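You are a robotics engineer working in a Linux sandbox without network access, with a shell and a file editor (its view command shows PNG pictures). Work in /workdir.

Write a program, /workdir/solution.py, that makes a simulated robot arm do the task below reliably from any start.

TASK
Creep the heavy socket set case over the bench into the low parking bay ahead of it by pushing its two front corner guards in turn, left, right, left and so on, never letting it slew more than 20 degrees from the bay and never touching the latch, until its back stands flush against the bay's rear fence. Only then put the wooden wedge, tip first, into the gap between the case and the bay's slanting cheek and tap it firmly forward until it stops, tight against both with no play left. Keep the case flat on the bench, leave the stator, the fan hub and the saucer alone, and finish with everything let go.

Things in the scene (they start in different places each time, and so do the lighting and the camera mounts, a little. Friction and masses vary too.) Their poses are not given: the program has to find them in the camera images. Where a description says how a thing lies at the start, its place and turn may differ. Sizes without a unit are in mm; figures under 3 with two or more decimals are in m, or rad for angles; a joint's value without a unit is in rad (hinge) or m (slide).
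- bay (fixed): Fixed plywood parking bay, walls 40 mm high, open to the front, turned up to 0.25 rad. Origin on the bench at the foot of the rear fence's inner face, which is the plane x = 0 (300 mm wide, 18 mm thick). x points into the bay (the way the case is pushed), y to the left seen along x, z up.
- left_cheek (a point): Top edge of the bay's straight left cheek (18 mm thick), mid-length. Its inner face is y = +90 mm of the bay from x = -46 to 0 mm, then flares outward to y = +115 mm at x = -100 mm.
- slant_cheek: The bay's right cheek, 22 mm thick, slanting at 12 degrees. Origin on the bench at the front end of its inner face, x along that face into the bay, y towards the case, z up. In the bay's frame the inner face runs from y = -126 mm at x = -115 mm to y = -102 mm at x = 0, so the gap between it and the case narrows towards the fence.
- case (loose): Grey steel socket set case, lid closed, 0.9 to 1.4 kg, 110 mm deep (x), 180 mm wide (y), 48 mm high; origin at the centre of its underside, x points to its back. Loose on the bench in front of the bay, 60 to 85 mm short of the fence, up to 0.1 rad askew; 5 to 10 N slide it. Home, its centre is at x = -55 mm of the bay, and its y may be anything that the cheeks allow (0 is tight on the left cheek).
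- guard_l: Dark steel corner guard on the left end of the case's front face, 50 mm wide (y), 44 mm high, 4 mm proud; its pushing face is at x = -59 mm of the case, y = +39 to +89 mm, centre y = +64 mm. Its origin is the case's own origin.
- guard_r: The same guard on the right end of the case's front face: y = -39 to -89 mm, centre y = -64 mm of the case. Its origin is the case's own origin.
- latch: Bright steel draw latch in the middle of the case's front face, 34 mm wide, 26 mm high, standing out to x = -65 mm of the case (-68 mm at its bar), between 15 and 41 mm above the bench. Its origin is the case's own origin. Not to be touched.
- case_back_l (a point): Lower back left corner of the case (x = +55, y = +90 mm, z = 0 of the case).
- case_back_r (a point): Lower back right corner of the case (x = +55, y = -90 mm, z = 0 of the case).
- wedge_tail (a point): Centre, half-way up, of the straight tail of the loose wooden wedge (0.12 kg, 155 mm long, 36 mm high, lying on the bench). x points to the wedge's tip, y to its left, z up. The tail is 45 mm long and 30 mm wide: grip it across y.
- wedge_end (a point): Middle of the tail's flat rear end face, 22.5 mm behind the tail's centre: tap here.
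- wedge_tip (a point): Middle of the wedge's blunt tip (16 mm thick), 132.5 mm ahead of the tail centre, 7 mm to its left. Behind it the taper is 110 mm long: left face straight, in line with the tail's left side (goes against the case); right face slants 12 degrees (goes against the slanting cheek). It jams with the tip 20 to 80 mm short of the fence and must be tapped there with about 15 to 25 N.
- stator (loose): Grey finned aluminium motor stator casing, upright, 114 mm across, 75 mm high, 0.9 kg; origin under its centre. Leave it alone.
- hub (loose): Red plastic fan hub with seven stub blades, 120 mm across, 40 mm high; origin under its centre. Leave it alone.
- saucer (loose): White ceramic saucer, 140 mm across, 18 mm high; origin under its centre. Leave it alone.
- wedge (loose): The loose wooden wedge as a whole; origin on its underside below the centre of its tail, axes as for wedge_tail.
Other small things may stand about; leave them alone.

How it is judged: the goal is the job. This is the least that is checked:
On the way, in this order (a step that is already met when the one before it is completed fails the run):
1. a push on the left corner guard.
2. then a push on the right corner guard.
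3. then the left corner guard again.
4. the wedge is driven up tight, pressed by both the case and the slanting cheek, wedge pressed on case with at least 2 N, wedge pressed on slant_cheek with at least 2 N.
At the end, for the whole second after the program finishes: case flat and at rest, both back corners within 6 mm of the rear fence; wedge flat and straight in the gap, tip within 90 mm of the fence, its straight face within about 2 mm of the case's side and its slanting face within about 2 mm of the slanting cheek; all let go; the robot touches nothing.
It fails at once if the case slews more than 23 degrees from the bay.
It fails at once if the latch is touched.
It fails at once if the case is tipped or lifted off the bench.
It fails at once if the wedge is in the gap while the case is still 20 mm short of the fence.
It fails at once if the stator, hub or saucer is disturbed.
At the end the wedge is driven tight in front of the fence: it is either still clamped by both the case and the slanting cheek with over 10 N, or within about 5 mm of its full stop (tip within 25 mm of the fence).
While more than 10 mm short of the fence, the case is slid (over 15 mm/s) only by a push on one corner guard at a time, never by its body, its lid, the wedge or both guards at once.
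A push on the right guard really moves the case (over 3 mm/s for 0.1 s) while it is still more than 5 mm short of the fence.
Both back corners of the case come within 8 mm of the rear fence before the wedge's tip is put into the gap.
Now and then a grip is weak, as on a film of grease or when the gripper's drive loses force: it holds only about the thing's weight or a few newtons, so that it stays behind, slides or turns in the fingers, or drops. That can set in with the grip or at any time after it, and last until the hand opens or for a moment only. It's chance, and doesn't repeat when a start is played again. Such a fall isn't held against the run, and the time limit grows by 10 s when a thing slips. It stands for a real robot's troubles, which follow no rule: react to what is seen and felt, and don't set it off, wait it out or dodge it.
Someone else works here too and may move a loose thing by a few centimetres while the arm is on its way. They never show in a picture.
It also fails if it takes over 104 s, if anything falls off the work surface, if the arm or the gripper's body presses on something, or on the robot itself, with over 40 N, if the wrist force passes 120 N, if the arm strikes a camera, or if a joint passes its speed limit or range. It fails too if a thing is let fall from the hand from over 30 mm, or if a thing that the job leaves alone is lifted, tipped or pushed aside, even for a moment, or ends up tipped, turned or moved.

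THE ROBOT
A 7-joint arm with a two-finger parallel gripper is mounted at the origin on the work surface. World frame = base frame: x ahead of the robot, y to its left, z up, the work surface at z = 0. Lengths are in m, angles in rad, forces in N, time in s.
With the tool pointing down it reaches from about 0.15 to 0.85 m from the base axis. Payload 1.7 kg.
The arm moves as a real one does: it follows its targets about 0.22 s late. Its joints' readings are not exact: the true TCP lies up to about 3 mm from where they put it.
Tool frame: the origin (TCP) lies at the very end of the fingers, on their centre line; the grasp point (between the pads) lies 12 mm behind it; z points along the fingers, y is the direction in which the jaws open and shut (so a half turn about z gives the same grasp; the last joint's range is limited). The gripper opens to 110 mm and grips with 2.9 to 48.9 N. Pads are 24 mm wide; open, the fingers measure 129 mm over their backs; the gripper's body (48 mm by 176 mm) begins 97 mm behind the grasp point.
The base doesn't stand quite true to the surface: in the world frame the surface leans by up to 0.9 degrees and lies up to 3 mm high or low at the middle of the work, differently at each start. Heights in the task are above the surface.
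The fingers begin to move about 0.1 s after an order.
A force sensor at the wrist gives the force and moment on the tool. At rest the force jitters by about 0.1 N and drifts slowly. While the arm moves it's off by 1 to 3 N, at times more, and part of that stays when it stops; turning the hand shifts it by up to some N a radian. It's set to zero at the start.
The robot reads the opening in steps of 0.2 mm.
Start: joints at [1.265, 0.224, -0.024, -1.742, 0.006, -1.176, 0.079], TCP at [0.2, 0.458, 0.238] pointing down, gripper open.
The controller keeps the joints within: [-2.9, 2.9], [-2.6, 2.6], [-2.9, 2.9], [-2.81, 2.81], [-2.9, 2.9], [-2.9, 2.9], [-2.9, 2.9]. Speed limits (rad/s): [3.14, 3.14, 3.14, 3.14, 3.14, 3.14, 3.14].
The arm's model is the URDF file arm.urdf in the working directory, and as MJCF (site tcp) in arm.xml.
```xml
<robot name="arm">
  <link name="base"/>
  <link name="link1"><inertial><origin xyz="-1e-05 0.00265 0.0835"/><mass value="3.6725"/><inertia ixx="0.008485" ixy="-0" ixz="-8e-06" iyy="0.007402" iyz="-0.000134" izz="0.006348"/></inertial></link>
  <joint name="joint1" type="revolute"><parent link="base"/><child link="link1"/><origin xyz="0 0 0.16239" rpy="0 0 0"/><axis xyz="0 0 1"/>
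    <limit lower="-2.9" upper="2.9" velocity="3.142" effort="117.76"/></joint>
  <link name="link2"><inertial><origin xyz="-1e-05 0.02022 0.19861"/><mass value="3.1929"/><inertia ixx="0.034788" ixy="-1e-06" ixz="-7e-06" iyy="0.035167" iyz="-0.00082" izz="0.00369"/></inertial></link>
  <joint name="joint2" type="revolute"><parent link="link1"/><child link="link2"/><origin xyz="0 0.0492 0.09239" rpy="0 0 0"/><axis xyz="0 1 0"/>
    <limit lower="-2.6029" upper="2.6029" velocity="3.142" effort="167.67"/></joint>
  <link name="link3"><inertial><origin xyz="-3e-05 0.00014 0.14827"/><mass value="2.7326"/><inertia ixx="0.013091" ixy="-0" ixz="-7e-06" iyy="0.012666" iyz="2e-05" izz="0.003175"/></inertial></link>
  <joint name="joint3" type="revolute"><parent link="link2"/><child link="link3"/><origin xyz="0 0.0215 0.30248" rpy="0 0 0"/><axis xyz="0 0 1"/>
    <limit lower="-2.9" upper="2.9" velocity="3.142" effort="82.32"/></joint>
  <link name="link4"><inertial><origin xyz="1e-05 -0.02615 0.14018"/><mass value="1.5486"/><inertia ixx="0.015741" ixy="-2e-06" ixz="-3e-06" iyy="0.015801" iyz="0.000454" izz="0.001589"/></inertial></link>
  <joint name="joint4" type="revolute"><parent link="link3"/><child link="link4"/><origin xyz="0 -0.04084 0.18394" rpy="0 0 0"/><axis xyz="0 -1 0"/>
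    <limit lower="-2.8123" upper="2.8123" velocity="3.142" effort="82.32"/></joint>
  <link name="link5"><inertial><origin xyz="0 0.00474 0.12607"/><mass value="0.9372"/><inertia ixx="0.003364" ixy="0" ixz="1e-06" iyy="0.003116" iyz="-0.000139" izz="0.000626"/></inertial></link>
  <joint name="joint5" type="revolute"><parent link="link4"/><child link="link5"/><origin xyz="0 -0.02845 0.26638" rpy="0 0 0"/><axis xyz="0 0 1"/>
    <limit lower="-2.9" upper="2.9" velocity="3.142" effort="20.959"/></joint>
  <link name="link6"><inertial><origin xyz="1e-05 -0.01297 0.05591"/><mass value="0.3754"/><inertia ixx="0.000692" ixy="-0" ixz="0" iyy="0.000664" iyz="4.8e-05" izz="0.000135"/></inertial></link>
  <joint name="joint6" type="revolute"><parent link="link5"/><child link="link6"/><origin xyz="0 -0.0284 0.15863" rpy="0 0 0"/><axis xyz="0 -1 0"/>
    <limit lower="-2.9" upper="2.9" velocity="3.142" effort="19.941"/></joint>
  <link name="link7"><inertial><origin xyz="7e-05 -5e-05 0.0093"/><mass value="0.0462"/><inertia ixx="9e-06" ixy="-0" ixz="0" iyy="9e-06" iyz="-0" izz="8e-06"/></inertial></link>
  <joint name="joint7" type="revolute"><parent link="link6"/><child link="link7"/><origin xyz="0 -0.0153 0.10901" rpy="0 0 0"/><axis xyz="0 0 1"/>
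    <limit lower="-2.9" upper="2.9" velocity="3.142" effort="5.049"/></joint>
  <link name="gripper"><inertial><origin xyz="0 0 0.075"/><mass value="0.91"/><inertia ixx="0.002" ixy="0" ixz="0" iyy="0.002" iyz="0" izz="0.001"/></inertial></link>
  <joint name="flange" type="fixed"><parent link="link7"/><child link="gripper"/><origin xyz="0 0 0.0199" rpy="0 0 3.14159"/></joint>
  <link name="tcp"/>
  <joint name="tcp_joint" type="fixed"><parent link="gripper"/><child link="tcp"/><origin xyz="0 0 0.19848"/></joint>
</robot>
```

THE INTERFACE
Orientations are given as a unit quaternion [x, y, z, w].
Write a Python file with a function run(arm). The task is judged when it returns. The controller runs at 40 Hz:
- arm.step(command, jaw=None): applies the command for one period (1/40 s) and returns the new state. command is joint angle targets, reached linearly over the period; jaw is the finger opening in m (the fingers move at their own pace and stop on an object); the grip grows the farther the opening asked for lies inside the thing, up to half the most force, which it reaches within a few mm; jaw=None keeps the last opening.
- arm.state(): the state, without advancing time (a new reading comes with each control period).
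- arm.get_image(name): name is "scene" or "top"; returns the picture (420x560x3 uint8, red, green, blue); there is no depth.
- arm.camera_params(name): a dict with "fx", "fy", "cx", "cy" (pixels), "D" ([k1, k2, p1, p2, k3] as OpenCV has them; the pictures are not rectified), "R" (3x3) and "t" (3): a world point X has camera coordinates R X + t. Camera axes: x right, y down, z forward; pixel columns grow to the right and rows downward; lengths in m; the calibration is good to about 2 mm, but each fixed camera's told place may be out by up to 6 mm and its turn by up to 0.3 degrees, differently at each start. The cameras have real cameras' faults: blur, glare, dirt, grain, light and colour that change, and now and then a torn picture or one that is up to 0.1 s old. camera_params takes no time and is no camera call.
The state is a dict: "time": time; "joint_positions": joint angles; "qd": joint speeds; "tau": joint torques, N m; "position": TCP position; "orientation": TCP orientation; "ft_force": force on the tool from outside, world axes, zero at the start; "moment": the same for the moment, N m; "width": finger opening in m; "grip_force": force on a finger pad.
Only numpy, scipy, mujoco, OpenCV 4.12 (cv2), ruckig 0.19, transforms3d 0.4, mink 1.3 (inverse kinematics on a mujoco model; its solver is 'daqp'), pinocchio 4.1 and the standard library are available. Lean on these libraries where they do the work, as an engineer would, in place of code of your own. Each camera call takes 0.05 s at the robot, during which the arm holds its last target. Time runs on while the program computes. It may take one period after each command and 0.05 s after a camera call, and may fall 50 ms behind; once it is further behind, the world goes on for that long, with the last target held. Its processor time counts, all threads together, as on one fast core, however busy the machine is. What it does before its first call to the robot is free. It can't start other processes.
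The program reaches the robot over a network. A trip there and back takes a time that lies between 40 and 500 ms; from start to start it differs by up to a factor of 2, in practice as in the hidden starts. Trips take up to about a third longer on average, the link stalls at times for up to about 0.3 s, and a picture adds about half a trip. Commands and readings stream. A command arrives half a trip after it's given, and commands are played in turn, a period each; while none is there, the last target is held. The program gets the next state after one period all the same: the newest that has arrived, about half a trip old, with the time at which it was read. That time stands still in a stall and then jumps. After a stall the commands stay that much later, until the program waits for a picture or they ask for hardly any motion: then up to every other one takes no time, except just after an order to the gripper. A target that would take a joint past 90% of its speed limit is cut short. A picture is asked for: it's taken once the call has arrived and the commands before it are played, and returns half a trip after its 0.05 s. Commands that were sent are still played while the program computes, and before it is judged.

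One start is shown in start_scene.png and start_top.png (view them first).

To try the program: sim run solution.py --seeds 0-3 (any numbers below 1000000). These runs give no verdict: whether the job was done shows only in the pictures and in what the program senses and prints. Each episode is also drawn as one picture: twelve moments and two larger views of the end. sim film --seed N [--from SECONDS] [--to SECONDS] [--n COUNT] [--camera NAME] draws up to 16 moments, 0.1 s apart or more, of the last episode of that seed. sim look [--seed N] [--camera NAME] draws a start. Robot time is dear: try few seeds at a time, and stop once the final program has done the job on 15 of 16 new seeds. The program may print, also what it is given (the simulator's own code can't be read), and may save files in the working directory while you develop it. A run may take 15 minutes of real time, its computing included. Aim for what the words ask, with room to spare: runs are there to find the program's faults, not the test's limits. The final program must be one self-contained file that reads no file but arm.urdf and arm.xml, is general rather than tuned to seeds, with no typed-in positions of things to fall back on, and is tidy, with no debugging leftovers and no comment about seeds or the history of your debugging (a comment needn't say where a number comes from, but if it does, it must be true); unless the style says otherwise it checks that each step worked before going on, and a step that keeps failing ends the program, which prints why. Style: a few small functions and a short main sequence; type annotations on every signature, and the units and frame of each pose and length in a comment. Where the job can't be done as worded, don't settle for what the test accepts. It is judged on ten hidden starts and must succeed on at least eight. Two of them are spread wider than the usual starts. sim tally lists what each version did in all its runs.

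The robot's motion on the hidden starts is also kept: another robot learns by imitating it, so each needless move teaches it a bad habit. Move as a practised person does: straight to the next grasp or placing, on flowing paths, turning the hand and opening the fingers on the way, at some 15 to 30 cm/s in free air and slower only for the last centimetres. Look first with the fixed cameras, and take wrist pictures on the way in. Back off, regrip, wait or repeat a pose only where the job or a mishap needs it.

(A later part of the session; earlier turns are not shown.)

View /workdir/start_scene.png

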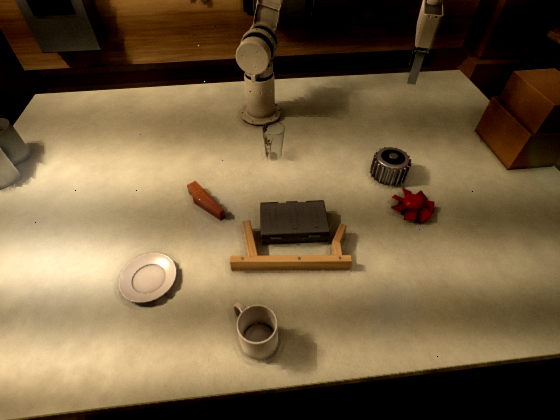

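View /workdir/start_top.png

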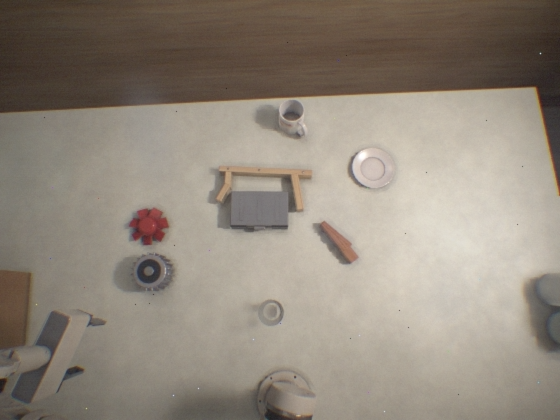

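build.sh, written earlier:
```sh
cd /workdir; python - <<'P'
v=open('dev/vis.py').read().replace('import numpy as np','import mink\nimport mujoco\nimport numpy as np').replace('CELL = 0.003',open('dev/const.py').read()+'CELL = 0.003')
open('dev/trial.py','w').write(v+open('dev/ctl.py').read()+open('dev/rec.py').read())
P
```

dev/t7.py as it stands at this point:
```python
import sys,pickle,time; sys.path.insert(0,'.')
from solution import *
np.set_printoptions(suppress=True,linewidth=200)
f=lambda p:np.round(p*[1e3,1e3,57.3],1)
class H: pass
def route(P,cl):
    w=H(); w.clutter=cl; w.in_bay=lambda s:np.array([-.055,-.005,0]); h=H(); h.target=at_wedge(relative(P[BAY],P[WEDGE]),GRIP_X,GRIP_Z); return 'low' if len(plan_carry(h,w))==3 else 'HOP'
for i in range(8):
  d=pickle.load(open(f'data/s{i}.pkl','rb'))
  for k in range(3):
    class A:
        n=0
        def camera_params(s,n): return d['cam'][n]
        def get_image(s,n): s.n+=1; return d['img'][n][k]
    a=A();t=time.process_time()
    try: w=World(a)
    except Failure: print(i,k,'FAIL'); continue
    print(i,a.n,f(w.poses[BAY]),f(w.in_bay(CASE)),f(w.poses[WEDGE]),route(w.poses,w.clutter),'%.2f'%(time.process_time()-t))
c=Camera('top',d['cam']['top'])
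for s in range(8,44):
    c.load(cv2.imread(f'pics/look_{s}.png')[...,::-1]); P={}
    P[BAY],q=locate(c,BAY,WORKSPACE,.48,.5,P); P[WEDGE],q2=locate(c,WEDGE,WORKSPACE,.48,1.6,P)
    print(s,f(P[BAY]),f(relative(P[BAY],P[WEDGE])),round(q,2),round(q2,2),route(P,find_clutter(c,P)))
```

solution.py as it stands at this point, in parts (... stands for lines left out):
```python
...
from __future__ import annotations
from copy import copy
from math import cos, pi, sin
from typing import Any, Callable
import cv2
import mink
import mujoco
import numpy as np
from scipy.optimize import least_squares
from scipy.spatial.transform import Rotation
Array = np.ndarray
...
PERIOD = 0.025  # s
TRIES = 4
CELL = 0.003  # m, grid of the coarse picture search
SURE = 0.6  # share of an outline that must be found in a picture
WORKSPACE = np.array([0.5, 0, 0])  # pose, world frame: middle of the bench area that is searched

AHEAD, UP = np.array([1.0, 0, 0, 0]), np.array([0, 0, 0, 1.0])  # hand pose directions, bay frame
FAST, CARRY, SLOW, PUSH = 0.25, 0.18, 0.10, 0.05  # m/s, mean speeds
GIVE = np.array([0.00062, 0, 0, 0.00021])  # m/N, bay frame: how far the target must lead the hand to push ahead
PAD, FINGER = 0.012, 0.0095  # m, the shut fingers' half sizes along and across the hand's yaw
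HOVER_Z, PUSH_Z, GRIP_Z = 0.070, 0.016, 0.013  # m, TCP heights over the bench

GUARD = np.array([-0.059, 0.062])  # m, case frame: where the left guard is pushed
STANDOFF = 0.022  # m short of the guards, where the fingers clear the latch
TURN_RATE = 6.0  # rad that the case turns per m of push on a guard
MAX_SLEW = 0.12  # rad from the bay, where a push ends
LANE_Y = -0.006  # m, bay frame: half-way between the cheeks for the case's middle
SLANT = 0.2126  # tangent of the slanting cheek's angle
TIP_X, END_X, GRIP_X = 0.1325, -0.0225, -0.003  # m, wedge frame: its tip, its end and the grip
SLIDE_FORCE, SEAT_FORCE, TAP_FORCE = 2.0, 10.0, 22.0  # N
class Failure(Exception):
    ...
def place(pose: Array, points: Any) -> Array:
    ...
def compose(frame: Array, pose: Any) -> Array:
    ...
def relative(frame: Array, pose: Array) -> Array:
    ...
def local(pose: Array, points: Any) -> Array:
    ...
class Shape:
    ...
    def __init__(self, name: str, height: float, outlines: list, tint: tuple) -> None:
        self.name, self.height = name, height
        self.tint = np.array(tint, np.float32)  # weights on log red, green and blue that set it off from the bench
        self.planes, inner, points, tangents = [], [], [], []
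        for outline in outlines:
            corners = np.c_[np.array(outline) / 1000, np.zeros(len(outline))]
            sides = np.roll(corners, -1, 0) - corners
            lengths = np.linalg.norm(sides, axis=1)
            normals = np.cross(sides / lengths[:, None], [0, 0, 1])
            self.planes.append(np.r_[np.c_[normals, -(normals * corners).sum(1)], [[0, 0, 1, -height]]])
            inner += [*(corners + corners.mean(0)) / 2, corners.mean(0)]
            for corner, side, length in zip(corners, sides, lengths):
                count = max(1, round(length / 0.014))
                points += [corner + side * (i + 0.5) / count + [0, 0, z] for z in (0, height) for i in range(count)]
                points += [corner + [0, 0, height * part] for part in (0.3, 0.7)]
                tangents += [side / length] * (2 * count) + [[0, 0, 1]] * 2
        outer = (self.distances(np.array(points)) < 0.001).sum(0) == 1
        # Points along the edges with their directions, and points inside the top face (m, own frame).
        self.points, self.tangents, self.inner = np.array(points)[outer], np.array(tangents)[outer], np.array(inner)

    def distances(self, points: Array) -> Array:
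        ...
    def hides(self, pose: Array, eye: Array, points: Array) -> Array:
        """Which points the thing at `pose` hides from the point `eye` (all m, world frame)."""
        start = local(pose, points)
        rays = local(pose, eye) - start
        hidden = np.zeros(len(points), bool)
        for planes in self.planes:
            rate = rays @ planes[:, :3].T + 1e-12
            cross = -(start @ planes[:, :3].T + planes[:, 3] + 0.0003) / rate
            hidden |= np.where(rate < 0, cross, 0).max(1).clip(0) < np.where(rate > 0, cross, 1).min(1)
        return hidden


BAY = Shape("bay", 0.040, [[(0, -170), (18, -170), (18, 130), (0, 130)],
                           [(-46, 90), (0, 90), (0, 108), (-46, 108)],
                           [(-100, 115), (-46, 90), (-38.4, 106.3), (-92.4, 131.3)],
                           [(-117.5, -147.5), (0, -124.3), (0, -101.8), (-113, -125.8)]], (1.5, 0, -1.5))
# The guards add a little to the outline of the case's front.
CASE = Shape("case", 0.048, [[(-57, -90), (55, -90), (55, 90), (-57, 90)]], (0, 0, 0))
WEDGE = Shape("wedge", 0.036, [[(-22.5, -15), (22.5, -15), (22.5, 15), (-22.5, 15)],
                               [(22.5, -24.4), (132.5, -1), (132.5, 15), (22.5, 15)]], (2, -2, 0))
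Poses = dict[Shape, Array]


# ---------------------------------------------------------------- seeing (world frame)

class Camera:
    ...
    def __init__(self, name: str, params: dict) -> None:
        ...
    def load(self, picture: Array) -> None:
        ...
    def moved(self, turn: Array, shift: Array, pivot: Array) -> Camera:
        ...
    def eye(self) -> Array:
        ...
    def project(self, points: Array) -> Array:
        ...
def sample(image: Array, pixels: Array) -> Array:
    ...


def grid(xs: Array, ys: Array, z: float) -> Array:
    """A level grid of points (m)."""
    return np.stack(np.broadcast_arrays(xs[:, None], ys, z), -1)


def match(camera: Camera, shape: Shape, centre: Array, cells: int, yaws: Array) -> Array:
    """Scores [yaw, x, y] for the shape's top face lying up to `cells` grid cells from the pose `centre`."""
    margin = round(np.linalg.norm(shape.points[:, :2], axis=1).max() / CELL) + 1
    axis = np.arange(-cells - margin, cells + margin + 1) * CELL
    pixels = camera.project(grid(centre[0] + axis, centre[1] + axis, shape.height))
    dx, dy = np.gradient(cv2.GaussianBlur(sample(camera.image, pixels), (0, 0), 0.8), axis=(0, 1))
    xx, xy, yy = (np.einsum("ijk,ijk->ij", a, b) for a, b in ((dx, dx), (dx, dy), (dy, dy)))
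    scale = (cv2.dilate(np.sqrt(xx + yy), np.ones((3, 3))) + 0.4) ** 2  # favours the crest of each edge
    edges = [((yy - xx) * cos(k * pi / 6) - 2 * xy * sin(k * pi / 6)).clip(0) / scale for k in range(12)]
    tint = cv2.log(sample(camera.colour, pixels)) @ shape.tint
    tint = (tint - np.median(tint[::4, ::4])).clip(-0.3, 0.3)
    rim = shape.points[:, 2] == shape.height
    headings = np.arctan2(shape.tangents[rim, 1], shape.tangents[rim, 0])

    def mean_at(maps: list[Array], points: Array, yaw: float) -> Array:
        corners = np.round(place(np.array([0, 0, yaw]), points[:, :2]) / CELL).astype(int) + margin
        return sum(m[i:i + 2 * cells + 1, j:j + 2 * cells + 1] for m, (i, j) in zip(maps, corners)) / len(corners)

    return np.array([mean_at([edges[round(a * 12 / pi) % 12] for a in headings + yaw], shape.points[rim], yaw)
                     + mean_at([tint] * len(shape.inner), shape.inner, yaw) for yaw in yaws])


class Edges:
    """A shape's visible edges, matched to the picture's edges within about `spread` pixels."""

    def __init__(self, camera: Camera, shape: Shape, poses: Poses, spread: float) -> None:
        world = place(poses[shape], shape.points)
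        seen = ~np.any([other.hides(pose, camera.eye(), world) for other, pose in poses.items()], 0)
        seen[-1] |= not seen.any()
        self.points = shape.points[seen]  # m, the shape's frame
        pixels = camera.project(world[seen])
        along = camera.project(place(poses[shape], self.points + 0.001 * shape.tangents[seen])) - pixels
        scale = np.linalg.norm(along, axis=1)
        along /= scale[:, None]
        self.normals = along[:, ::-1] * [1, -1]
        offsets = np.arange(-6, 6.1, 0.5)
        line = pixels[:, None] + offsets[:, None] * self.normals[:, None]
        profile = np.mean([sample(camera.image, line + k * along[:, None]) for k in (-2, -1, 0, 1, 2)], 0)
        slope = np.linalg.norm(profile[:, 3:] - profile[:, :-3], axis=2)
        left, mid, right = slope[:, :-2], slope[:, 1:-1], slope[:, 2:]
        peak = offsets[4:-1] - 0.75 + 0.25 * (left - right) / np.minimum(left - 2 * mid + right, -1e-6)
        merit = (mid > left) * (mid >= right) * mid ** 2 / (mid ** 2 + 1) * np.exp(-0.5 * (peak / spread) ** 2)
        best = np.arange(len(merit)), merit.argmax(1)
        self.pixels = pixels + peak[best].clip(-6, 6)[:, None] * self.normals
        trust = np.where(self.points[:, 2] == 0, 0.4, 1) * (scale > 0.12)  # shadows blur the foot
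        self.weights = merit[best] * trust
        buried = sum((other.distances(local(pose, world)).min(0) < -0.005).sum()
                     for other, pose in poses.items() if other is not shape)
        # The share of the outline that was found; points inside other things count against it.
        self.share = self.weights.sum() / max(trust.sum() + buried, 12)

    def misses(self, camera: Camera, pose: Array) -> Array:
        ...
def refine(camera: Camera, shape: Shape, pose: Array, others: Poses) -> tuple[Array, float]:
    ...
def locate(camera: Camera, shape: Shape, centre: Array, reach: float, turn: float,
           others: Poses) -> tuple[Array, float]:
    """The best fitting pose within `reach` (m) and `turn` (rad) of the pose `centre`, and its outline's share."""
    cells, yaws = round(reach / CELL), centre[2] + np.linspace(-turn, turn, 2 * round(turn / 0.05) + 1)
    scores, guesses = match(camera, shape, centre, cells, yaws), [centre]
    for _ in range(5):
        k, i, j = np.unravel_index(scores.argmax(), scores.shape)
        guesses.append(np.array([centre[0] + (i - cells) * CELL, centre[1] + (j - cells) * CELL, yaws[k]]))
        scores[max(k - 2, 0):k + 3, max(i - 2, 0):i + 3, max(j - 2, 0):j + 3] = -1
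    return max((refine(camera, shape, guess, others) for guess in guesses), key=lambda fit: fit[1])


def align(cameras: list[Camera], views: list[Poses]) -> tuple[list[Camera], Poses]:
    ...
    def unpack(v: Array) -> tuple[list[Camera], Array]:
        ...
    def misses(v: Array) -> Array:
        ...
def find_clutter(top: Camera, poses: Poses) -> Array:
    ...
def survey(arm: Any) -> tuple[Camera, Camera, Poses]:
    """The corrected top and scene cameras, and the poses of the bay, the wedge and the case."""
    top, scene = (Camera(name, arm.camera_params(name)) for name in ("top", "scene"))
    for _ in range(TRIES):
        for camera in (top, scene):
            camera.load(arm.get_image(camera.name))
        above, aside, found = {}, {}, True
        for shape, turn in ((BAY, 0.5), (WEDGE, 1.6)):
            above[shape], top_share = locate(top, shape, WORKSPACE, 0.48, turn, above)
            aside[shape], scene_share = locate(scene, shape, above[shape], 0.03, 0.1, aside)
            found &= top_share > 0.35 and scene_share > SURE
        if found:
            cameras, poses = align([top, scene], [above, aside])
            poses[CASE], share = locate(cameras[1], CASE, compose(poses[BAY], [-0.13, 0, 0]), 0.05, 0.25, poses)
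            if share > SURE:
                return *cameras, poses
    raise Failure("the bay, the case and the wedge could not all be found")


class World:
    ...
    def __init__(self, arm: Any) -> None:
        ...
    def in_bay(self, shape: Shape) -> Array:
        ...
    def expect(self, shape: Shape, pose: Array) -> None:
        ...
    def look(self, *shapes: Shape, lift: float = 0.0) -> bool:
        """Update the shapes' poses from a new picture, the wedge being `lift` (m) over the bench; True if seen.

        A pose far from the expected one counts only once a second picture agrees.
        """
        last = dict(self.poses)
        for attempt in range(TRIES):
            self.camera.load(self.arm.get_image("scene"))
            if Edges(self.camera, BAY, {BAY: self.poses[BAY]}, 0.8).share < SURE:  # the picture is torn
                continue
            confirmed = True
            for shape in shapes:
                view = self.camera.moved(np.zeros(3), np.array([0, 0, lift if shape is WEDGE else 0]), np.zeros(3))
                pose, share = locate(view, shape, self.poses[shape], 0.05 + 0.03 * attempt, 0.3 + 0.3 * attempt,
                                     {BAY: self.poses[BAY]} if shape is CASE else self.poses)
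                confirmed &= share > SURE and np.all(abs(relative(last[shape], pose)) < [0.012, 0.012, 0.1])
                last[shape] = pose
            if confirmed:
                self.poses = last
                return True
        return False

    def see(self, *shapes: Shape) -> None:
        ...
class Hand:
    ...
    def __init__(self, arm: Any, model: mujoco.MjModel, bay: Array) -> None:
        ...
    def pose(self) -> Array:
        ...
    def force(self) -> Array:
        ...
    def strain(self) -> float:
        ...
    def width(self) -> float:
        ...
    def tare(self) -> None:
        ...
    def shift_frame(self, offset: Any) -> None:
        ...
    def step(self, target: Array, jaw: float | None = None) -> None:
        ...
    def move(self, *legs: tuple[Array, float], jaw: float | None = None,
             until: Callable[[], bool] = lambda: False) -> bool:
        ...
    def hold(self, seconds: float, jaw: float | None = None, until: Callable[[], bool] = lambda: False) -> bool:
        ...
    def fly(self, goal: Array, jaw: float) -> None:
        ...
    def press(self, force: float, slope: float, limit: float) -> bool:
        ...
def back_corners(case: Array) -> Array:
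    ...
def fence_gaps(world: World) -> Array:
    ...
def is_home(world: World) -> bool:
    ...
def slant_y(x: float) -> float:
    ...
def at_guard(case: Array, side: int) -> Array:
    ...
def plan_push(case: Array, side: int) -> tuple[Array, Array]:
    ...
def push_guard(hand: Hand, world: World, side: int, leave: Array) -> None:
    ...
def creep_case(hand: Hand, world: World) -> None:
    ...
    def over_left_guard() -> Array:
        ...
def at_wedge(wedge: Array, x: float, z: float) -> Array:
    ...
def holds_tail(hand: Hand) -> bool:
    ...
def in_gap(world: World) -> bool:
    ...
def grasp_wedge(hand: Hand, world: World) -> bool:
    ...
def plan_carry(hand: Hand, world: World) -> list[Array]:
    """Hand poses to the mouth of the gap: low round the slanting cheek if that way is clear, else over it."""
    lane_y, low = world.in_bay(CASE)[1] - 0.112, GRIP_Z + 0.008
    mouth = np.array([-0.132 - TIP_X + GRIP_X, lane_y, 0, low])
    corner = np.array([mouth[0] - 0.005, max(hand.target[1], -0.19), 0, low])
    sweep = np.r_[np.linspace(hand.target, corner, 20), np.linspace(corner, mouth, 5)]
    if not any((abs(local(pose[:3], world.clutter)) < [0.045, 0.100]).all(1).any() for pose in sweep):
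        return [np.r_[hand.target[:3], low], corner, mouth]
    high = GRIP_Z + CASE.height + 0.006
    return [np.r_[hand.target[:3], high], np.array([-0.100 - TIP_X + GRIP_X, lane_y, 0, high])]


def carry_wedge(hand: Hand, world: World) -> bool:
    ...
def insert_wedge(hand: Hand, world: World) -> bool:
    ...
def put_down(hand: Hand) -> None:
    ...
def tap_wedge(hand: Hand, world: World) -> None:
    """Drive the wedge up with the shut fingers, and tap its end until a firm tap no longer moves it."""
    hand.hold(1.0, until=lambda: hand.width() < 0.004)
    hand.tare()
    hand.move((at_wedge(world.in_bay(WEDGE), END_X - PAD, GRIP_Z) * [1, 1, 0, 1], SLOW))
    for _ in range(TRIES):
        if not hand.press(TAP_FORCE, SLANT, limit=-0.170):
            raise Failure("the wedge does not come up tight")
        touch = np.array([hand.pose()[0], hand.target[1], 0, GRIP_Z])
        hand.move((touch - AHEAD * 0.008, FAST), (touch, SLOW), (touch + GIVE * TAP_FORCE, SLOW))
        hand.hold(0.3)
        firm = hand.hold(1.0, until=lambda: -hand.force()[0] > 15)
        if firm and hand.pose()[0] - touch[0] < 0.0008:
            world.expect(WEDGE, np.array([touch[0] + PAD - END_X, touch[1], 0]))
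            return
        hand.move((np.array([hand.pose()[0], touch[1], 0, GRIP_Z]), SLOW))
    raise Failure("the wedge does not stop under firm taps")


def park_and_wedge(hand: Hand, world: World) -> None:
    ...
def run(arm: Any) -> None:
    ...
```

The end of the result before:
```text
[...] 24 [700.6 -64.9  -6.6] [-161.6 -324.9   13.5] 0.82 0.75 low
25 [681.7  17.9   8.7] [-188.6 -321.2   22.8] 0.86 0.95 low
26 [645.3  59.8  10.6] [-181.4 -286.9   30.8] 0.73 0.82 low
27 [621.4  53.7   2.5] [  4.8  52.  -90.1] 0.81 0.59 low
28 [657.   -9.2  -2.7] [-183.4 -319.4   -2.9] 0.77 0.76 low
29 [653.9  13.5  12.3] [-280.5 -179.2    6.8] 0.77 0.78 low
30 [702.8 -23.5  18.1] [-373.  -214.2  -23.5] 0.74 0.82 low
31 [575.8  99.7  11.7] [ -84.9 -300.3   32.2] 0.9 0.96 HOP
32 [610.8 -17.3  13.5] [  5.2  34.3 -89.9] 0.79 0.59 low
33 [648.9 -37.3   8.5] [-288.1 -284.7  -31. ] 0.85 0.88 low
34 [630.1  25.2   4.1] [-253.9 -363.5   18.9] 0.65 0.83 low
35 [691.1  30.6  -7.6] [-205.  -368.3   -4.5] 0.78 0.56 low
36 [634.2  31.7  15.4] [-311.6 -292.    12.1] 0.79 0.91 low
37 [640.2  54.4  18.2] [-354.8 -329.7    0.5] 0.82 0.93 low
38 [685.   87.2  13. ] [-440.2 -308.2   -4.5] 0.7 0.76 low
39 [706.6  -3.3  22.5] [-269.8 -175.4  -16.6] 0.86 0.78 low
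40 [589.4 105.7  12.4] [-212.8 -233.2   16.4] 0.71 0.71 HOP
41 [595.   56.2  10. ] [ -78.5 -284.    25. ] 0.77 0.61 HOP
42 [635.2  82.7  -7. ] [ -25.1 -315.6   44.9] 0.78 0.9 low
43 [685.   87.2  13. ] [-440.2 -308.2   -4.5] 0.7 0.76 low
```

```bash
cd /workdir; python - <<'E'
s=open('solution.py').read()
a=s.index('def match('); b=s.index('class Edges')
s=s[:a]+'''def visible(camera: Camera, shape: Shape, poses: Poses) -> Array:
    """Which of the shape's edge points the camera sees, with the things at `poses`."""
    points = place(poses[shape], shape.points)
    return ~np.any([thing.hides(pose, camera.eye(), points) for thing, pose in poses.items()], 0)


def match(camera: Camera, shape: Shape, centre: Array, cells: int, yaws: Array) -> Array:
    """Scores [yaw, x, y] for the shape lying up to `cells` grid cells from the pose `centre`.

    The picture is redrawn as a plan at the level of the shape's top. Lower edges shift on that plan with the place,
    so that a wide search uses the top's edges only.
    """
    margin = round((np.linalg.norm(shape.points[:, :2], axis=1).max() + 2 * shape.height) / CELL)
    axis = np.arange(-cells - margin, cells + margin + 1) * CELL
    pixels, eye = camera.project(grid(centre[0] + axis, centre[1] + axis, shape.height)), camera.eye()
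    dx, dy = np.gradient(cv2.GaussianBlur(sample(camera.image, pixels), (0, 0), 0.8), axis=(0, 1))
    xx, xy, yy = (np.einsum("ijk,ijk->ij", a, b) for a, b in ((dx, dx), (dx, dy), (dy, dy)))
    scale = (cv2.dilate(np.sqrt(xx + yy), np.ones((3, 3))) + 0.4) ** 2  # favours the crest of each edge
    edges = [((yy - xx) * cos(k * pi / 6) - 2 * xy * sin(k * pi / 6)).clip(0) / scale for k in range(12)]
    tint = cv2.log(sample(camera.colour, pixels)) @ shape.tint
    tint = (tint - np.median(tint[::4, ::4])).clip(-0.3, 0.3)

    def on_plan(points: Array) -> Array:
        return (eye + (points - eye) * (eye[2] - shape.height) / (eye[2] - points[:, 2:]))[:, :2]

    def mean_at(maps: list[Array], points: Array) -> Array:
        corners = (np.round((points[:, :2] - centre[:2]) / CELL).astype(int) + margin).clip(0, 2 * margin)
        return sum(m[i:i + 2 * cells + 1, j:j + 2 * cells + 1] for m, (i, j) in zip(maps, corners)) / len(corners)

    def score(pose: Array) -> Array:
        used = shape.points[:, 2] == shape.height if cells * CELL > 0.2 else visible(camera, shape, {shape: pose})
        points = on_plan(place(pose, shape.points[used]))
        along = on_plan(place(pose, shape.points[used] + 0.001 * shape.tangents[used])) - points
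        bins = np.round(np.arctan2(along[:, 1], along[:, 0]) * 12 / pi).astype(int) % 12
        return mean_at([edges[k] for k in bins], points) + mean_at([tint] * len(shape.inner), place(pose, shape.inner))

    return np.array([score(np.r_[centre[:2], yaw]) for yaw in yaws])


'''+s[b:]
s=s.replace('''        world = place(poses[shape], shape.points)
        seen = ~np.any([other.hides(pose, camera.eye(), world) for other, pose in poses.items()], 0)
''','''        world, seen = place(poses[shape], shape.points), visible(camera, shape, poses)
''').replace("(2, -2, 0))","(3, -4, 1))")
open('solution.py','w').write(s)
E
OMP_NUM_THREADS=1 python dev/t7.py
cat > dev/t8.py <<'E'
import sys,pickle,time; sys.path.insert(0,'.')
from solution import *
np.set_printoptions(suppress=True,linewidth=200,precision=2)
for i in (1,2,4):
  d=pickle.load(open(f'data/s{i}.pkl','rb'))
  class A:
        def camera_params(s,n): return d['cam'][n]
        def get_image(s,n): return d['img'][n][1]
  w=World(A()); print(i,len(w.clutter),w.in_bay(WEDGE),w.clutter[np.argsort(-w.clutter[:,0])[:200:20]].ravel())
E
python dev/t8.py
```

```text
0 2 [644.2 -76.9 -13.9] [-121.5   -5.7    2.7] [ 422.6 -286.2  -15.6] low 0.97
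0 2 [644.2 -76.8 -13.9] [-121.3   -5.6    2.7] [ 422.5 -286.2  -15.7] low 0.78
0 2 [644.2 -76.8 -14. ] [-121.5   -5.8    2.8] [ 422.6 -286.2  -15.6] low 0.66
1 2 [583.6 230.1  12.9] [-133.5  -10.    -0.9] [ 326.3 -289.5   13.3] HOP 0.65
1 2 [583.6 230.1  12.9] [-133.5   -9.9   -0.9] [ 326.2 -289.4   13.3] HOP 0.61
1 2 [583.6 230.1  12.9] [-133.6  -10.    -1.1] [ 326.2 -289.5   13.4] HOP 0.74
2 2 [597.4   9.4 -11.6] [-124.9   -6.5   -4.4] [ 452.9 -355.7  -13.6] HOP 0.71
2 2 [597.7   9.4 -11.6] [-124.8   -6.7   -4.5] [ 452.9 -356.3  -13.2] HOP 0.62
2 2 [597.2   9.3 -11.6] [-124.8   -6.5   -4.3] [ 454.7 -355.8  -13.5] HOP 0.75
3 0 FAIL
3 1 FAIL
3 2 FAIL
4 2 [647.2 -19.8 -12. ] [-126.3   -8.6   -3.9] [ 472.2 -275.4   -2.9] HOP 0.75
4 2 [647.1 -19.8 -12. ] [-126.4   -8.6   -3.9] [ 472.2 -275.3   -2.9] HOP 0.69
4 2 [647.2 -19.8 -12. ] [-126.3   -8.5   -3.9] [ 472.4 -275.2   -2.9] HOP 0.92
5 2 [654.  161.8  -6.1] [-139.1  -11.9   -5.3] [ 444.6 -234.    16.8] low 0.86
5 2 [654.  161.8  -6.1] [-139.3  -11.8   -5.2] [ 444.6 -233.8   16.6] low 0.64
5 2 [654.  161.7  -6.1] [-139.3  -12.    -5.3] [ 444.9 -233.9   16.7] low 0.62
6 2 [653.   42.   -3.4] [-116.9   -9.3   -1.8] [ 408.1 -223.9   24. ] low 0.64
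6 2 [652.9  42.   -3.5] [-117.3   -9.3   -1.8] [ 408.  -224.3   24.4] low 0.71
6 2 [653.   42.   -3.4] [-117.    -9.2   -1.8] [ 408.1 -224.1   24.4] low 0.61
7 2 [595.2 208.3  -7.7] [-131.8   -6.3    3.7] [ 445.  -307.1   -6.6] HOP 0.59
7 2 [595.2 208.2  -7.7] [-131.7   -6.2    3.8] [ 445.  -307.    -6.8] HOP 0.66
7 2 [595.1 208.2  -7.7] [-131.8   -6.4    3.7] [ 445.  -307.1   -6.7] HOP 0.79
8 [701.5  19.5  -1. ] [-259.7 -366.7   26.9] 0.81 0.72 low
9 [620.6 -59.3  15.1] [-128.2 -211.7  -10.2] 0.84 0.72 low
10 [614.6 167.5  -9.4] [ -48.9 -511.1   14.3] 0.84 0.81 HOP
11 [695.   56.7  -3.7] [-234.  -297.3   33.8] 0.83 0.92 low
12 [646.1  88.5   0.7] [-158.3 -379.3   18.4] 0.78 0.84 low
13 [708.1  88.8 -13.6] [ -79.6 -458.7   40.8] 0.75 0.74 HOP
14 [596.  176.7  -5.3] [-205.6 -519.7   13.1] 0.82 0.77 HOP
15 [627.9  29.9  15.2] [-155.3 -227.4   12.4] 0.77 0.81 low
16 [641.1  43.9   3.5] [-155.5 -307.    10.9] 0.9 0.84 low
17 [643.5 -88.4   7.1] [-364.6 -220.   -26.4] 0.8 0.79 low
18 [687.8  33.4  -4. ] [-202.4 -269.1   14.4] 0.82 0.78 low
19 [643.5  24.6   4.9] [-198.1 -326.9   12.2] 0.83 0.78 low
20 [621.  -28.5   1.7] [-166.9 -360.8   29.9] 0.77 0.82 low
21 [608.4   9.2  10.7] [-122.3 -232.7   -8.5] 0.76 0.81 low
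22 [647.5 123.7   0.7] [-108.6 -412.6  -16.8] 0.85 0.62 low
23 [626.8  20.  -12.4] [ -91.6 -397.2   40. ] 0.81 0.91 low
24 [700.6 -64.9  -6.6] [-161.6 -324.9   13.5] 0.82 0.75 low
25 [681.7  17.9   8.7] [-188.6 -321.2   22.8] 0.86 0.95 low
26 [645.3  59.8  10.6] [-181.4 -286.9   30.8] 0.73 0.82 low
27 [621.4  53.7   2.5] [  4.9 -81.8  89.7] 0.81 0.53 low
28 [657.   -9.2  -2.7] [-183.4 -319.4   -2.9] 0.77 0.76 low
29 [653.9  13.5  12.3] [-280.5 -179.2    6.8] 0.77 0.78 low
30 [702.8 -23.5  18.1] [-373.  -214.2  -23.5] 0.74 0.82 low
31 [575.8  99.7  11.7] [ -84.9 -300.3   32.2] 0.9 0.96 HOP
32 [610.8 -17.3  13.5] [  5.2  34.3 -89.9] 0.79 0.59 low
33 [648.9 -37.3   8.5] [-288.1 -284.7  -31. ] 0.85 0.88 low
34 [630.1  25.2   4.1] [-253.9 -363.5   18.9] 0.65 0.83 low
35 [691.1  30.6  -7.6] [-205.  -368.3   -4.5] 0.78 0.56 low
36 [634.2  31.7  15.4] [-311.6 -292.    12.1] 0.79 0.91 low
37 [640.2  54.4  18.2] [-354.8 -329.7    0.5] 0.82 0.93 low
38 [685.   87.2  13. ] [-440.2 -308.2   -4.5] 0.7 0.76 low
39 [706.6  -3.3  22.5] [-269.8 -175.4  -16.6] 0.86 0.78 low
40 [589.4 105.7  12.4] [-212.8 -233.2   16.4] 0.71 0.71 HOP
41 [595.   56.2  10. ] [ -78.5 -284.    25. ] 0.77 0.61 HOP
42 [635.2  82.7  -7. ] [ -25.1 -315.6   44.9] 0.78 0.9 low
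43 [685.   87.2  13. ] [-440.2 -308.2   -4.5] 0.7 0.76 low
1 581 [-0.37 -0.45  0.01] [-0.3  -0.21 -0.31 -0.19 -0.31 -0.18 -0.32 -0.22 -0.32 -0.2  -0.33 -0.21 -0.33 -0.12 -0.33 -0.12 -0.34 -0.1  -0.34 -0.11]
2 622 [-0.07 -0.39 -0.03] [-0.3  -0.05 -0.31 -0.05 -0.31 -0.08 -0.31 -0.06 -0.31 -0.03 -0.32 -0.09 -0.32 -0.07 -0.32 -0.09 -0.33 -0.03 -0.33 -0.1 ]
4 356 [-0.12 -0.29  0.16] [-0.31 -0.03 -0.32 -0.04 -0.33 -0.03 -0.34 -0.05 -0.36 -0.03 -0.37 -0.05 -0.37 -0.04 -0.38 -0.05 -0.39 -0.06 -0.4  -0.06]
```

```bash
cd /workdir; python - <<'E'
s=open('solution.py').read()
s=s.replace("cells: int, yaws: Array) -> Array:","cells: int, yaws: Array, others: Poses) -> Array:")
s=s.replace('''    pixels, eye = camera.project(grid(centre[0] + axis, centre[1] + axis, shape.height)), camera.eye()
''','''    plan = grid(centre[0] + axis, centre[1] + axis, shape.height)
    pixels, eye = camera.project(plan), camera.eye()
''')
s=s.replace('''.clip(-0.3, 0.3)

''','''.clip(-0.3, 0.3)
    for other in others.keys() - {shape}:  # no two things share a place
        for outline in other.outlines:
            corners = (place(others[other], outline) - plan[0, 0, :2]) / CELL
            cv2.fillConvexPoly(tint, np.round(corners[:, ::-1]).astype(np.int32), -0.5)

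''').replace("match(camera, shape, centre, cells, yaws)","match(camera, shape, centre, cells, yaws, others)")
s=s.replace('''        self.name, self.height = name, height
''','''        self.name, self.height, self.outlines = name, height, [np.array(outline) / 1000 for outline in outlines]
''').replace('''        for outline in outlines:
            corners = np.c_[np.array(outline) / 1000, np''','''        for outline in self.outlines:
            corners = np.c_[outline, np''')
a=s.index('    for _ in range(TRIES):\n        for camera in (top, scene)'); b=s.index('            poses[CASE], share = locate(cameras[1]')
s=s[:a]+'''    for attempt in range(TRIES):
        for camera in (top, scene):
            camera.load(arm.get_image(camera.name))
        first, second = (scene, top) if attempt % 2 else (top, scene)  # one searches, the other confirms
        views, shares, found = {top: {}, scene: {}}, {}, True
        for shape, turn in ((BAY, 0.5), (WEDGE, 1.6)):
            views[first][shape], shares[first] = locate(first, shape, WORKSPACE, 0.48, turn, views[first])
            views[second][shape], shares[second] = locate(second, shape, views[first][shape], 0.03, 0.1, views[second])
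            found &= shares[top] > 0.35 and shares[scene] > SURE
        if found:
            cameras, poses = align([top, scene], [views[top], views[scene]])
'''+s[b:]
s=s.replace("[0.045, 0.100]","[0.045, 0.060]").replace("0.070, 0.016, 0.013","0.070, 0.019, 0.013")
open('solution.py','w').write(s)
E
cat >> dev/t7.py <<'E'
for i in range(8):
  d=pickle.load(open(f'data/s{i}.pkl','rb'))
  for n in ('top','scene'):
    c=Camera(n,d['cam'][n]);c.load(d['img'][n][0]);P={}
    P[BAY],q=locate(c,BAY,WORKSPACE,.48,.5,P); P[WEDGE],q2=locate(c,WEDGE,WORKSPACE,.48,1.6,P)
    print(i,n,f(P[BAY]),f(P[WEDGE]),round(q,2),round(q2,2))
E
OMP_NUM_THREADS=1 python dev/t7.py
```

```text
0 2 [644.2 -76.9 -13.9] [-121.5   -5.7    2.7] [ 422.6 -286.2  -15.6] low 0.81
0 2 [644.2 -76.8 -13.9] [-121.3   -5.6    2.7] [ 422.5 -286.2  -15.7] low 0.65
0 2 [644.2 -76.8 -14. ] [-121.5   -5.8    2.8] [ 422.6 -286.2  -15.6] low 0.64
1 2 [583.6 230.1  12.9] [-133.5  -10.    -0.9] [ 326.3 -289.5   13.3] HOP 0.67
1 2 [583.6 230.1  12.9] [-133.5   -9.9   -0.9] [ 326.2 -289.4   13.3] HOP 0.71
1 2 [583.6 230.1  12.9] [-133.6  -10.    -1.1] [ 326.2 -289.5   13.4] HOP 0.59
2 2 [597.4   9.4 -11.6] [-124.9   -6.5   -4.4] [ 452.9 -355.7  -13.6] HOP 0.57
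2 2 [597.7   9.4 -11.6] [-124.8   -6.7   -4.5] [ 452.9 -356.3  -13.2] HOP 0.57
2 2 [597.2   9.3 -11.6] [-124.8   -6.5   -4.3] [ 454.7 -355.8  -13.5] HOP 0.67
3 4 [702.2  57.5   2.4] [-136.   -10.5   -3.9] [ 508.5 -286.9   19.4] low 1.19
3 4 [702.2  57.4   2.4] [-136.   -12.2   -3.9] [ 508.6 -287.1   19.5] low 1.52
3 4 [702.1  57.5   2.4] [-136.   -12.3   -3.9] [ 508.7 -286.9   19.4] low 1.29
4 2 [647.2 -19.8 -12. ] [-126.3   -8.6   -3.9] [ 472.2 -275.4   -2.9] low 0.80
4 2 [647.1 -19.8 -12. ] [-126.4   -8.6   -3.9] [ 472.2 -275.3   -2.9] low 0.80
4 2 [647.2 -19.8 -12. ] [-126.3   -8.5   -3.9] [ 472.4 -275.2   -2.9] low 0.63
5 2 [653.9 161.9  -6.1] [-139.1  -11.9   -5.3] [ 444.7 -234.    16.8] low 0.96
5 2 [654.  161.8  -6.1] [-139.3  -11.8   -5.2] [ 444.6 -233.8   16.6] low 0.67
5 2 [654.  161.7  -6.1] [-139.3  -12.    -5.3] [ 444.8 -233.9   16.7] low 0.60
6 2 [653.   42.   -3.4] [-116.9   -9.3   -1.8] [ 408.1 -223.9   24. ] low 0.49
6 2 [652.9  42.   -3.5] [-117.3   -9.3   -1.8] [ 408.  -224.3   24.4] low 0.53
6 2 [653.   42.   -3.4] [-117.    -9.2   -1.8] [ 408.1 -224.1   24.4] low 0.48
7 2 [595.2 208.3  -7.7] [-131.8   -6.3    3.7] [ 445.  -307.1   -6.6] HOP 0.60
7 2 [595.2 208.2  -7.7] [-131.7   -6.2    3.8] [ 445.  -307.    -6.8] HOP 0.57
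7 2 [595.1 208.2  -7.7] [-131.8   -6.4    3.7] [ 445.  -307.1   -6.7] HOP 0.62
8 [701.5  19.5  -1. ] [-259.7 -366.7   26.9] 0.81 0.72 low
9 [620.6 -59.3  15.1] [-128.2 -211.7  -10.2] 0.84 0.72 low
10 [614.6 167.5  -9.4] [ -48.9 -511.1   14.3] 0.84 0.81 HOP
11 [695.   56.7  -3.7] [-234.  -297.3   33.8] 0.83 0.92 low
12 [646.1  88.5   0.7] [-158.3 -379.3   18.4] 0.78 0.84 low
13 [708.1  88.8 -13.6] [ -79.6 -458.7   40.8] 0.75 0.74 HOP
14 [596.  176.7  -5.3] [-205.6 -519.7   13.1] 0.82 0.77 HOP
15 [627.9  29.9  15.2] [-155.3 -227.4   12.4] 0.77 0.81 low
16 [641.1  43.9   3.5] [-155.5 -307.    10.9] 0.9 0.84 low
17 [643.5 -88.4   7.1] [-364.6 -220.   -26.4] 0.8 0.79 low
18 [687.8  33.4  -4. ] [-202.4 -269.1   14.4] 0.82 0.78 low
19 [643.5  24.6   4.9] [-198.1 -326.9   12.2] 0.83 0.78 low
20 [621.  -28.5   1.7] [-166.9 -360.8   29.9] 0.77 0.82 low
21 [608.4   9.2  10.7] [-122.3 -232.7   -8.5] 0.76 0.81 low
22 [647.5 123.7   0.7] [-108.6 -412.6  -16.8] 0.85 0.62 low
23 [626.8  20.  -12.4] [ -91.6 -397.2   40. ] 0.81 0.91 low
24 [700.6 -64.9  -6.6] [-161.6 -324.9   13.5] 0.82 0.75 low
25 [681.7  17.9   8.7] [-188.6 -321.2   22.8] 0.86 0.95 low
26 [645.3  59.8  10.6] [-181.5 -286.9   30.8] 0.73 0.82 low
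27 [621.4  53.7   2.5] [-200.3 -279.6   25.5] 0.81 0.54 low
28 [657.   -9.2  -2.7] [-183.4 -319.4   -2.9] 0.77 0.76 low
29 [653.9  13.5  12.3] [-280.5 -179.2    6.8] 0.77 0.78 low
30 [702.8 -23.5  18.1] [-373.  -214.2  -23.5] 0.74 0.82 low
31 [575.8  99.7  11.7] [ -84.9 -300.3   32.2] 0.9 0.96 HOP
32 [610.8 -17.3  13.5] [-354.4 -259.2  -12.4] 0.79 0.58 low
33 [648.9 -37.3   8.5] [-288.1 -284.7  -31. ] 0.85 0.88 low
34 [630.1  25.2   4.1] [-253.9 -363.5   18.9] 0.65 0.83 low
35 [691.1  30.6  -7.6] [-204.4 -368.3   -4.4] 0.78 0.57 low
36 [634.2  31.7  15.4] [-311.6 -292.    12.1] 0.79 0.91 low
37 [640.2  54.4  18.2] [-354.8 -329.7    0.5] 0.82 0.93 low
38 [685.   87.2  13. ] [-440.2 -308.2   -4.5] 0.7 0.76 low
39 [706.6  -3.3  22.5] [-269.8 -175.4  -16.6] 0.86 0.78 low
40 [589.4 105.7  12.4] [-212.8 -233.2   16.4] 0.71 0.71 HOP
41 [595.   56.2  10. ] [ -78.5 -284.    25. ] 0.77 0.61 low
42 [635.2  82.7  -7. ] [ -25.1 -315.6   44.9] 0.78 0.9 low
43 [685.   87.2  13. ] [-440.2 -308.2   -4.5] 0.7 0.76 low
0 top [650.3 -76.6 -14.1] [ 426.9 -286.1  -15.1] 0.77 0.65
0 scene [637.2 -77.4 -13.7] [ 415.9 -287.9  -15.9] 0.82 0.86
1 top [579.1 233.8  12.8] [ 322.7 -284.4   13.6] 0.89 0.83
1 scene [589.1 224.8  13.1] [ 332.6 -292.8   13.3] 0.9 0.93
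2 top [602.5   7.4 -11.7] [ 454.7 -357.2  -13.3] 0.84 0.67
2 scene [596.4  10.8 -11.3] [ 458.  -351.4  -13.6] 0.87 0.77
3 top [703.2  55.3   2.3] [691.1 -27.2  93.7] 0.83 0.5
3 scene [703.1  58.8   2.6] [ 513.1 -284.    19.4] 0.9 0.86
4 top [645.6 -20.6 -12.2] [ 471.9 -275.1   -2.5] 0.8 0.71
4 scene [644.3 -19.4 -11.9] [ 467.2 -276.9   -3. ] 0.89 0.95
5 top [653.4 161.5  -6.4] [ 442.4 -231.6   16.6] 0.82 0.85
5 scene [652.8 161.4  -5.5] [ 448.9 -235.1   17. ] 0.87 0.85
6 top [650.9  40.8  -3.6] [ 406.4 -223.5   23.4] 0.82 0.54
6 scene [653.9  43.   -3.3] [ 408.  -223.8   24.2] 0.92 0.9
7 top [596.4 206.6  -7.7] [ 444.7 -308.8   -6.1] 0.83 0.66
7 scene [591.7 211.4  -7.5] [ 445.4 -304.9   -6.8] 0.81 0.85
```

```bash
cd /workdir; sed -i 's/first, second = (scene, top) if attempt % 2 else (top, scene)/first, second = (top, scene) if attempt % 2 else (scene, top)/' solution.py; sh dev/build.sh; sim run dev/trial.py --seeds 7-10
```

```text
seed 7: ran (31.35 s, 1.62 s of it while the program computed)
  peaks (forces smoothed over 0.04 s; joint_speed as a share of its limit): {'wrist_N': 33.9, 'joint_speed': 0.4}
  printed:
    bay 595.2 208.2 -7.7
    2.8 look True case -131.5 -6.7 3.8 (exp -131.7 -6.4 3.7) 0.80 0.83 0.87 0.66 0.81 0.80 | F [ 0.6  0.  -0.5]
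    4.5 look True case -116.4 -11.9 -5.6 (exp -117.0 -12.6 -7.0) 0.79 | F [-2.4  0.2  2.2]
         shift 1.8 0.0
    6.4 look True case -96.5 -5.1 3.7 (exp -99.8 -2.4 3.3) 0.79 | F [-2.5 -0.8  0.8]
         shift -1.8 0.0
    8.4 look True case -80.1 -11.8 -6.3 (exp -80.6 -12.4 -6.8) 0.83 | F [-2.6 -0.1  1.8]
         shift 0.4 0.0
    10.2 look True case -63.5 -5.0 2.9 (exp -64.9 -3.4 2.2) 0.82 | F [-2.6 -1.   0.9]
         shift -1.1 0.0
         press True 1.1s -125.2 54.0 -0.0 19.4 [-12.2  -0.6   6.7]
    12.9 look True case -55.7 -8.4 -0.8 (exp -56.6 -8.5 -1.4) 0.84 | F [-13.9  -1.1   3.2]
         shift 0.5 0.0
         press True 0.6s -126.0 -69.1 0.1 19.5 [-11.2   2.    7.3]
    14.9 look True case -54.1 -8.5 0.6 (exp -54.4 -7.6 -0.1) 0.85 | F [-13.7   2.4   4.4]
         shift -0.8 0.0
    17.5 look True case -54.6 -8.6 0.0 (exp -54.1 -8.5 0.6) wedge -79.9 -530.6 0.9 (exp -79.9 -530.7 0.9) 0.87 0.88 | F [-0.6 -1.1 -0.3]
         route HOP
    21.9 look True case -54.6 -8.4 -0.1 (exp -54.6 -8.6 0.0) wedge -226.8 -117.1 -1.3 (exp -232.5 -120.6 0.0) 0.86 0.76 | F [ 0.1  0.7 -0.4]
         shift 0.0 -1.7
    23.9 look True wedge -211.3 -114.3 -0.6 (exp -205.2 -114.9 0.0) 0.77 | F [-0.2 -0.   1.1]
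         press True 2.8s -186.3 -103.9 -0.0 13.0 [-24.6  -1.6  24. ]
    30.0 look False case -54.6 -8.4 -0.1 (exp -54.6 -8.4 -0.1) wedge -151.8 -101.2 0.0 (exp -151.8 -101.2 0.0) 0.85 0.65 0.85 0.60 0.85 0.62 0.85 0.59 | F [ 0.   0.2 -0. ]
    Stopped: the case or the wedge is not to be seen.
    key 0.05815
seed 8: ran (32.22 s, 1.68 s of it while the program computed)
  peaks (forces smoothed over 0.04 s; joint_speed as a share of its limit): {'wrist_N': 31.46, 'joint_speed': 0.3}; upsets: ['wedge was moved 16 mm at 17.0 s']
  printed:
    bay 688.6 103.8 8.2
    3.9 look True case -118.8 -11.2 -1.4 (exp -118.8 -11.2 -1.4) 0.86 0.81 0.89 0.69 0.88 0.87 | F [ 1.1 -0.3 -1. ]
    5.3 look True case -106.5 -15.3 -8.6 (exp -111.2 -14.4 -7.0) 0.87 | F [-2.9  1.5  2.5]
         shift -5.0 0.0
    7.3 look True case -84.8 -5.5 1.1 (exp -85.8 -3.2 2.0) 0.80 | F [-2.4  0.3 -0.5]
         shift -0.5 0.0
    9.1 look True case -72.5 -8.8 -5.3 (exp -73.6 -11.5 -5.4) 0.83 | F [-2.4  1.2  1.4]
         shift -0.1 0.0
    10.9 look True case -62.1 -5.5 0.9 (exp -61.1 -3.1 2.0) 0.81 | F [-2.6  0.8  0.2]
         shift 1.0 0.0
         press True 0.8s -128.0 54.1 -0.1 19.3 [-9.8 -1.5  6.1]
    13.2 look True case -56.7 -6.9 -1.0 (exp -57.4 -8.1 -1.8) 0.82 | F [-12.6  -2.4   4.5]
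         shift -0.6 0.0
         press True 0.6s -126.9 -66.4 0.1 19.2 [-10.1   3.7   7. ]
    15.3 look True case -55.6 -5.8 0.3 (exp -54.8 -5.8 0.1) 0.83 | F [-13.2   3.5   5.3]
         shift -0.3 0.0
    18.2 look True case -55.5 -5.6 0.3 (exp -55.6 -5.8 0.3) wedge -406.1 -392.8 -28.3 (exp -416.7 -404.7 -28.3) 0.85 0.85 0.85 0.86 | F [-0.8  1.3  0.9]
         route low
    21.8 look True case -55.7 -5.4 0.0 (exp -55.5 -5.6 0.3) wedge -262.9 -122.4 2.0 (exp -264.5 -117.6 0.0) 0.81 0.90 | F [-0.6 -0.4 -0.9]
         shift 0.0 0.7
    24.7 look True wedge -190.3 -113.7 1.7 (exp -191.3 -111.9 0.0) 0.85 | F [ 0.2 -0.1  0.5]
         press True 2.5s -187.6 -109.1 -0.1 13.3 [-18.4  -1.   17.6]
    30.9 look False case -55.7 -5.4 0.0 (exp -55.7 -5.4 0.0) wedge -153.1 -106.8 0.0 (exp -153.1 -106.8 0.0) 0.83 0.58 0.82 0.54 0.82 0.48 0.82 0.52 | F [-0.3 -0.3 -0.1]
    Stopped: the case or the wedge is not to be seen.
    key 0.01973
seed 9: ran (30.61 s, 1.62 s of it while the program computed)
  peaks (forces smoothed over 0.04 s; joint_speed as a share of its limit): {'wrist_N': 26.36, 'joint_speed': 0.33}; upsets: ['wedge was moved 22 mm at 16.7 s']
  printed:
    bay 710.4 10.3 8.1
    3.9 look True case -122.0 -7.0 5.1 (exp -122.3 -6.9 5.1) 0.87 0.72 0.89 0.66 0.80 0.80 | F [-0.1 -0.5 -0.3]
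    5.6 look True case -103.6 -10.4 -7.7 (exp -107.2 -12.2 -7.0) 0.85 | F [-2.8  0.6  0.7]
         shift -3.5 0.0
    7.5 look True case -88.8 -7.4 0.7 (exp -88.7 -3.3 2.1) 0.79 | F [-2.7 -0.4 -1.5]
         shift 0.4 0.0
    9.3 look True case -77.1 -8.9 -4.7 (exp -78.6 -12.3 -5.8) 0.85 | F [-3.   0.5  1. ]
         shift 0.5 0.0
    11.1 look True case -65.4 -4.7 1.3 (exp -66.2 -3.2 2.0) 0.81 | F [-3.2 -1.2  0.6]
         shift -0.1 0.0
         press True 0.6s -128.1 55.5 -0.1 19.3 [-9.6  1.1  4.6]
    13.2 look True case -58.1 -7.4 -1.9 (exp -58.6 -8.5 -2.5) 0.85 | F [-12.6   0.5   4.1]
         shift -0.4 0.0
         press True 0.6s -127.1 -67.2 0.0 19.4 [-9.4  1.3  5.7]
    15.2 look True case -55.8 -6.1 0.2 (exp -54.7 -5.5 -0.0) 0.84 | F [-12.2   1.4   4.9]
         shift -0.2 0.0
    17.8 look True case -56.0 -6.4 0.2 (exp -55.8 -6.1 0.2) wedge -451.4 -325.0 -43.0 (exp -431.5 -315.8 -43.5) 0.86 0.83 0.86 0.83 | F [-0.4  0.4  0.6]
         route low
    21.3 look True case -55.9 -6.5 0.3 (exp -56.0 -6.4 0.2) wedge -266.2 -119.1 -0.7 (exp -264.5 -118.4 0.0) 0.86 0.85 | F [-0.1 -0.2 -2.3]
         shift 0.0 1.4
    24.1 look True wedge -195.1 -111.1 -0.2 (exp -197.0 -113.0 0.0) 0.80 | F [ 0.1 -0.3  1.6]
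         press True 2.4s -188.0 -105.0 -0.3 13.8 [-23.7  -5.5  11.2]
    29.3 look True case -50.5 1.7 -0.2 (exp -55.9 -6.5 0.3) wedge -167.9 -104.6 -1.5 (exp -153.5 -102.2 0.0) 0.82 0.71 0.82 0.67 | F [-0.2  0.1 -0.1]
    Done: the case's back corners are within -4.2 mm of the fence and the wedge is tight with its tip 35 mm short of it.
    key 0.00680
seed 10: stopped at 19.61 s: the force at the wrist passed 120 N (19.61 s, 0.67 s of it while the program computed)
  peaks (forces smoothed over 0.04 s; joint_speed as a share of its limit): {'wrist_N': 122.2, 'joint_speed': 0.31}
  printed:
    bay 649.7 46.2 -10.1
    3.2 look True case -129.1 -13.4 3.8 (exp -128.9 -13.2 3.8) 0.85 0.88 0.88 0.72 0.91 0.90 | F [-0.9 -0.3 -1. ]
    4.9 look True case -116.8 -13.8 -6.5 (exp -118.6 -15.2 -7.0) 0.88 | F [-1.2  0.4  2.3]
         shift -0.2 0.0
    6.8 look True case -97.6 -6.3 1.6 (exp -98.7 -2.9 2.5) 0.81 | F [-0.6 -0.3 -0.4]
         shift -0.6 0.0
    8.7 look True case -83.1 -10.5 -6.1 (exp -84.2 -12.8 -6.9) 0.82 | F [-0.8  0.6  0.2]
         shift 0.4 0.0
    10.5 look True case -67.8 -6.1 1.1 (exp -69.3 -3.3 2.2) 0.79 | F [-0.9 -0.1  0.1]
         shift -0.5 0.0
         press True 0.5s -129.7 54.7 -0.1 19.3 [-8.3  0.5  7.7]
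    12.5 look True case -61.3 -7.3 -2.9 (exp -60.6 -9.9 -3.2) 0.81 | F [-11.4   0.3   6.8]
         shift -0.0 0.0
         press True 0.7s -128.6 -66.5 0.1 19.3 [-9.5  2.7  7.5]
    14.7 look True case -55.7 -6.3 0.9 (exp -55.5 -4.3 0.6) 0.76 | F [-10.7   3.    4.4]
         shift -1.4 0.0
    16.7 look True case -56.6 -6.6 0.3 (exp -55.7 -6.3 0.9) wedge -222.8 -395.2 -13.2 (exp -221.5 -394.3 -13.0) 0.88 0.85 | F [0.9 0.5 1.5]
         route HOP
    The wedge did not get into the gap; trying again.
seed 7 drawn, picture: /workdir/pics/film_15_7.png
seed 8 drawn, picture: /workdir/pics/film_15_8.png
seed 9 drawn, picture: /workdir/pics/film_15_9.png
seed 10 drawn, picture: /workdir/pics/film_15_10.png
4 run
```

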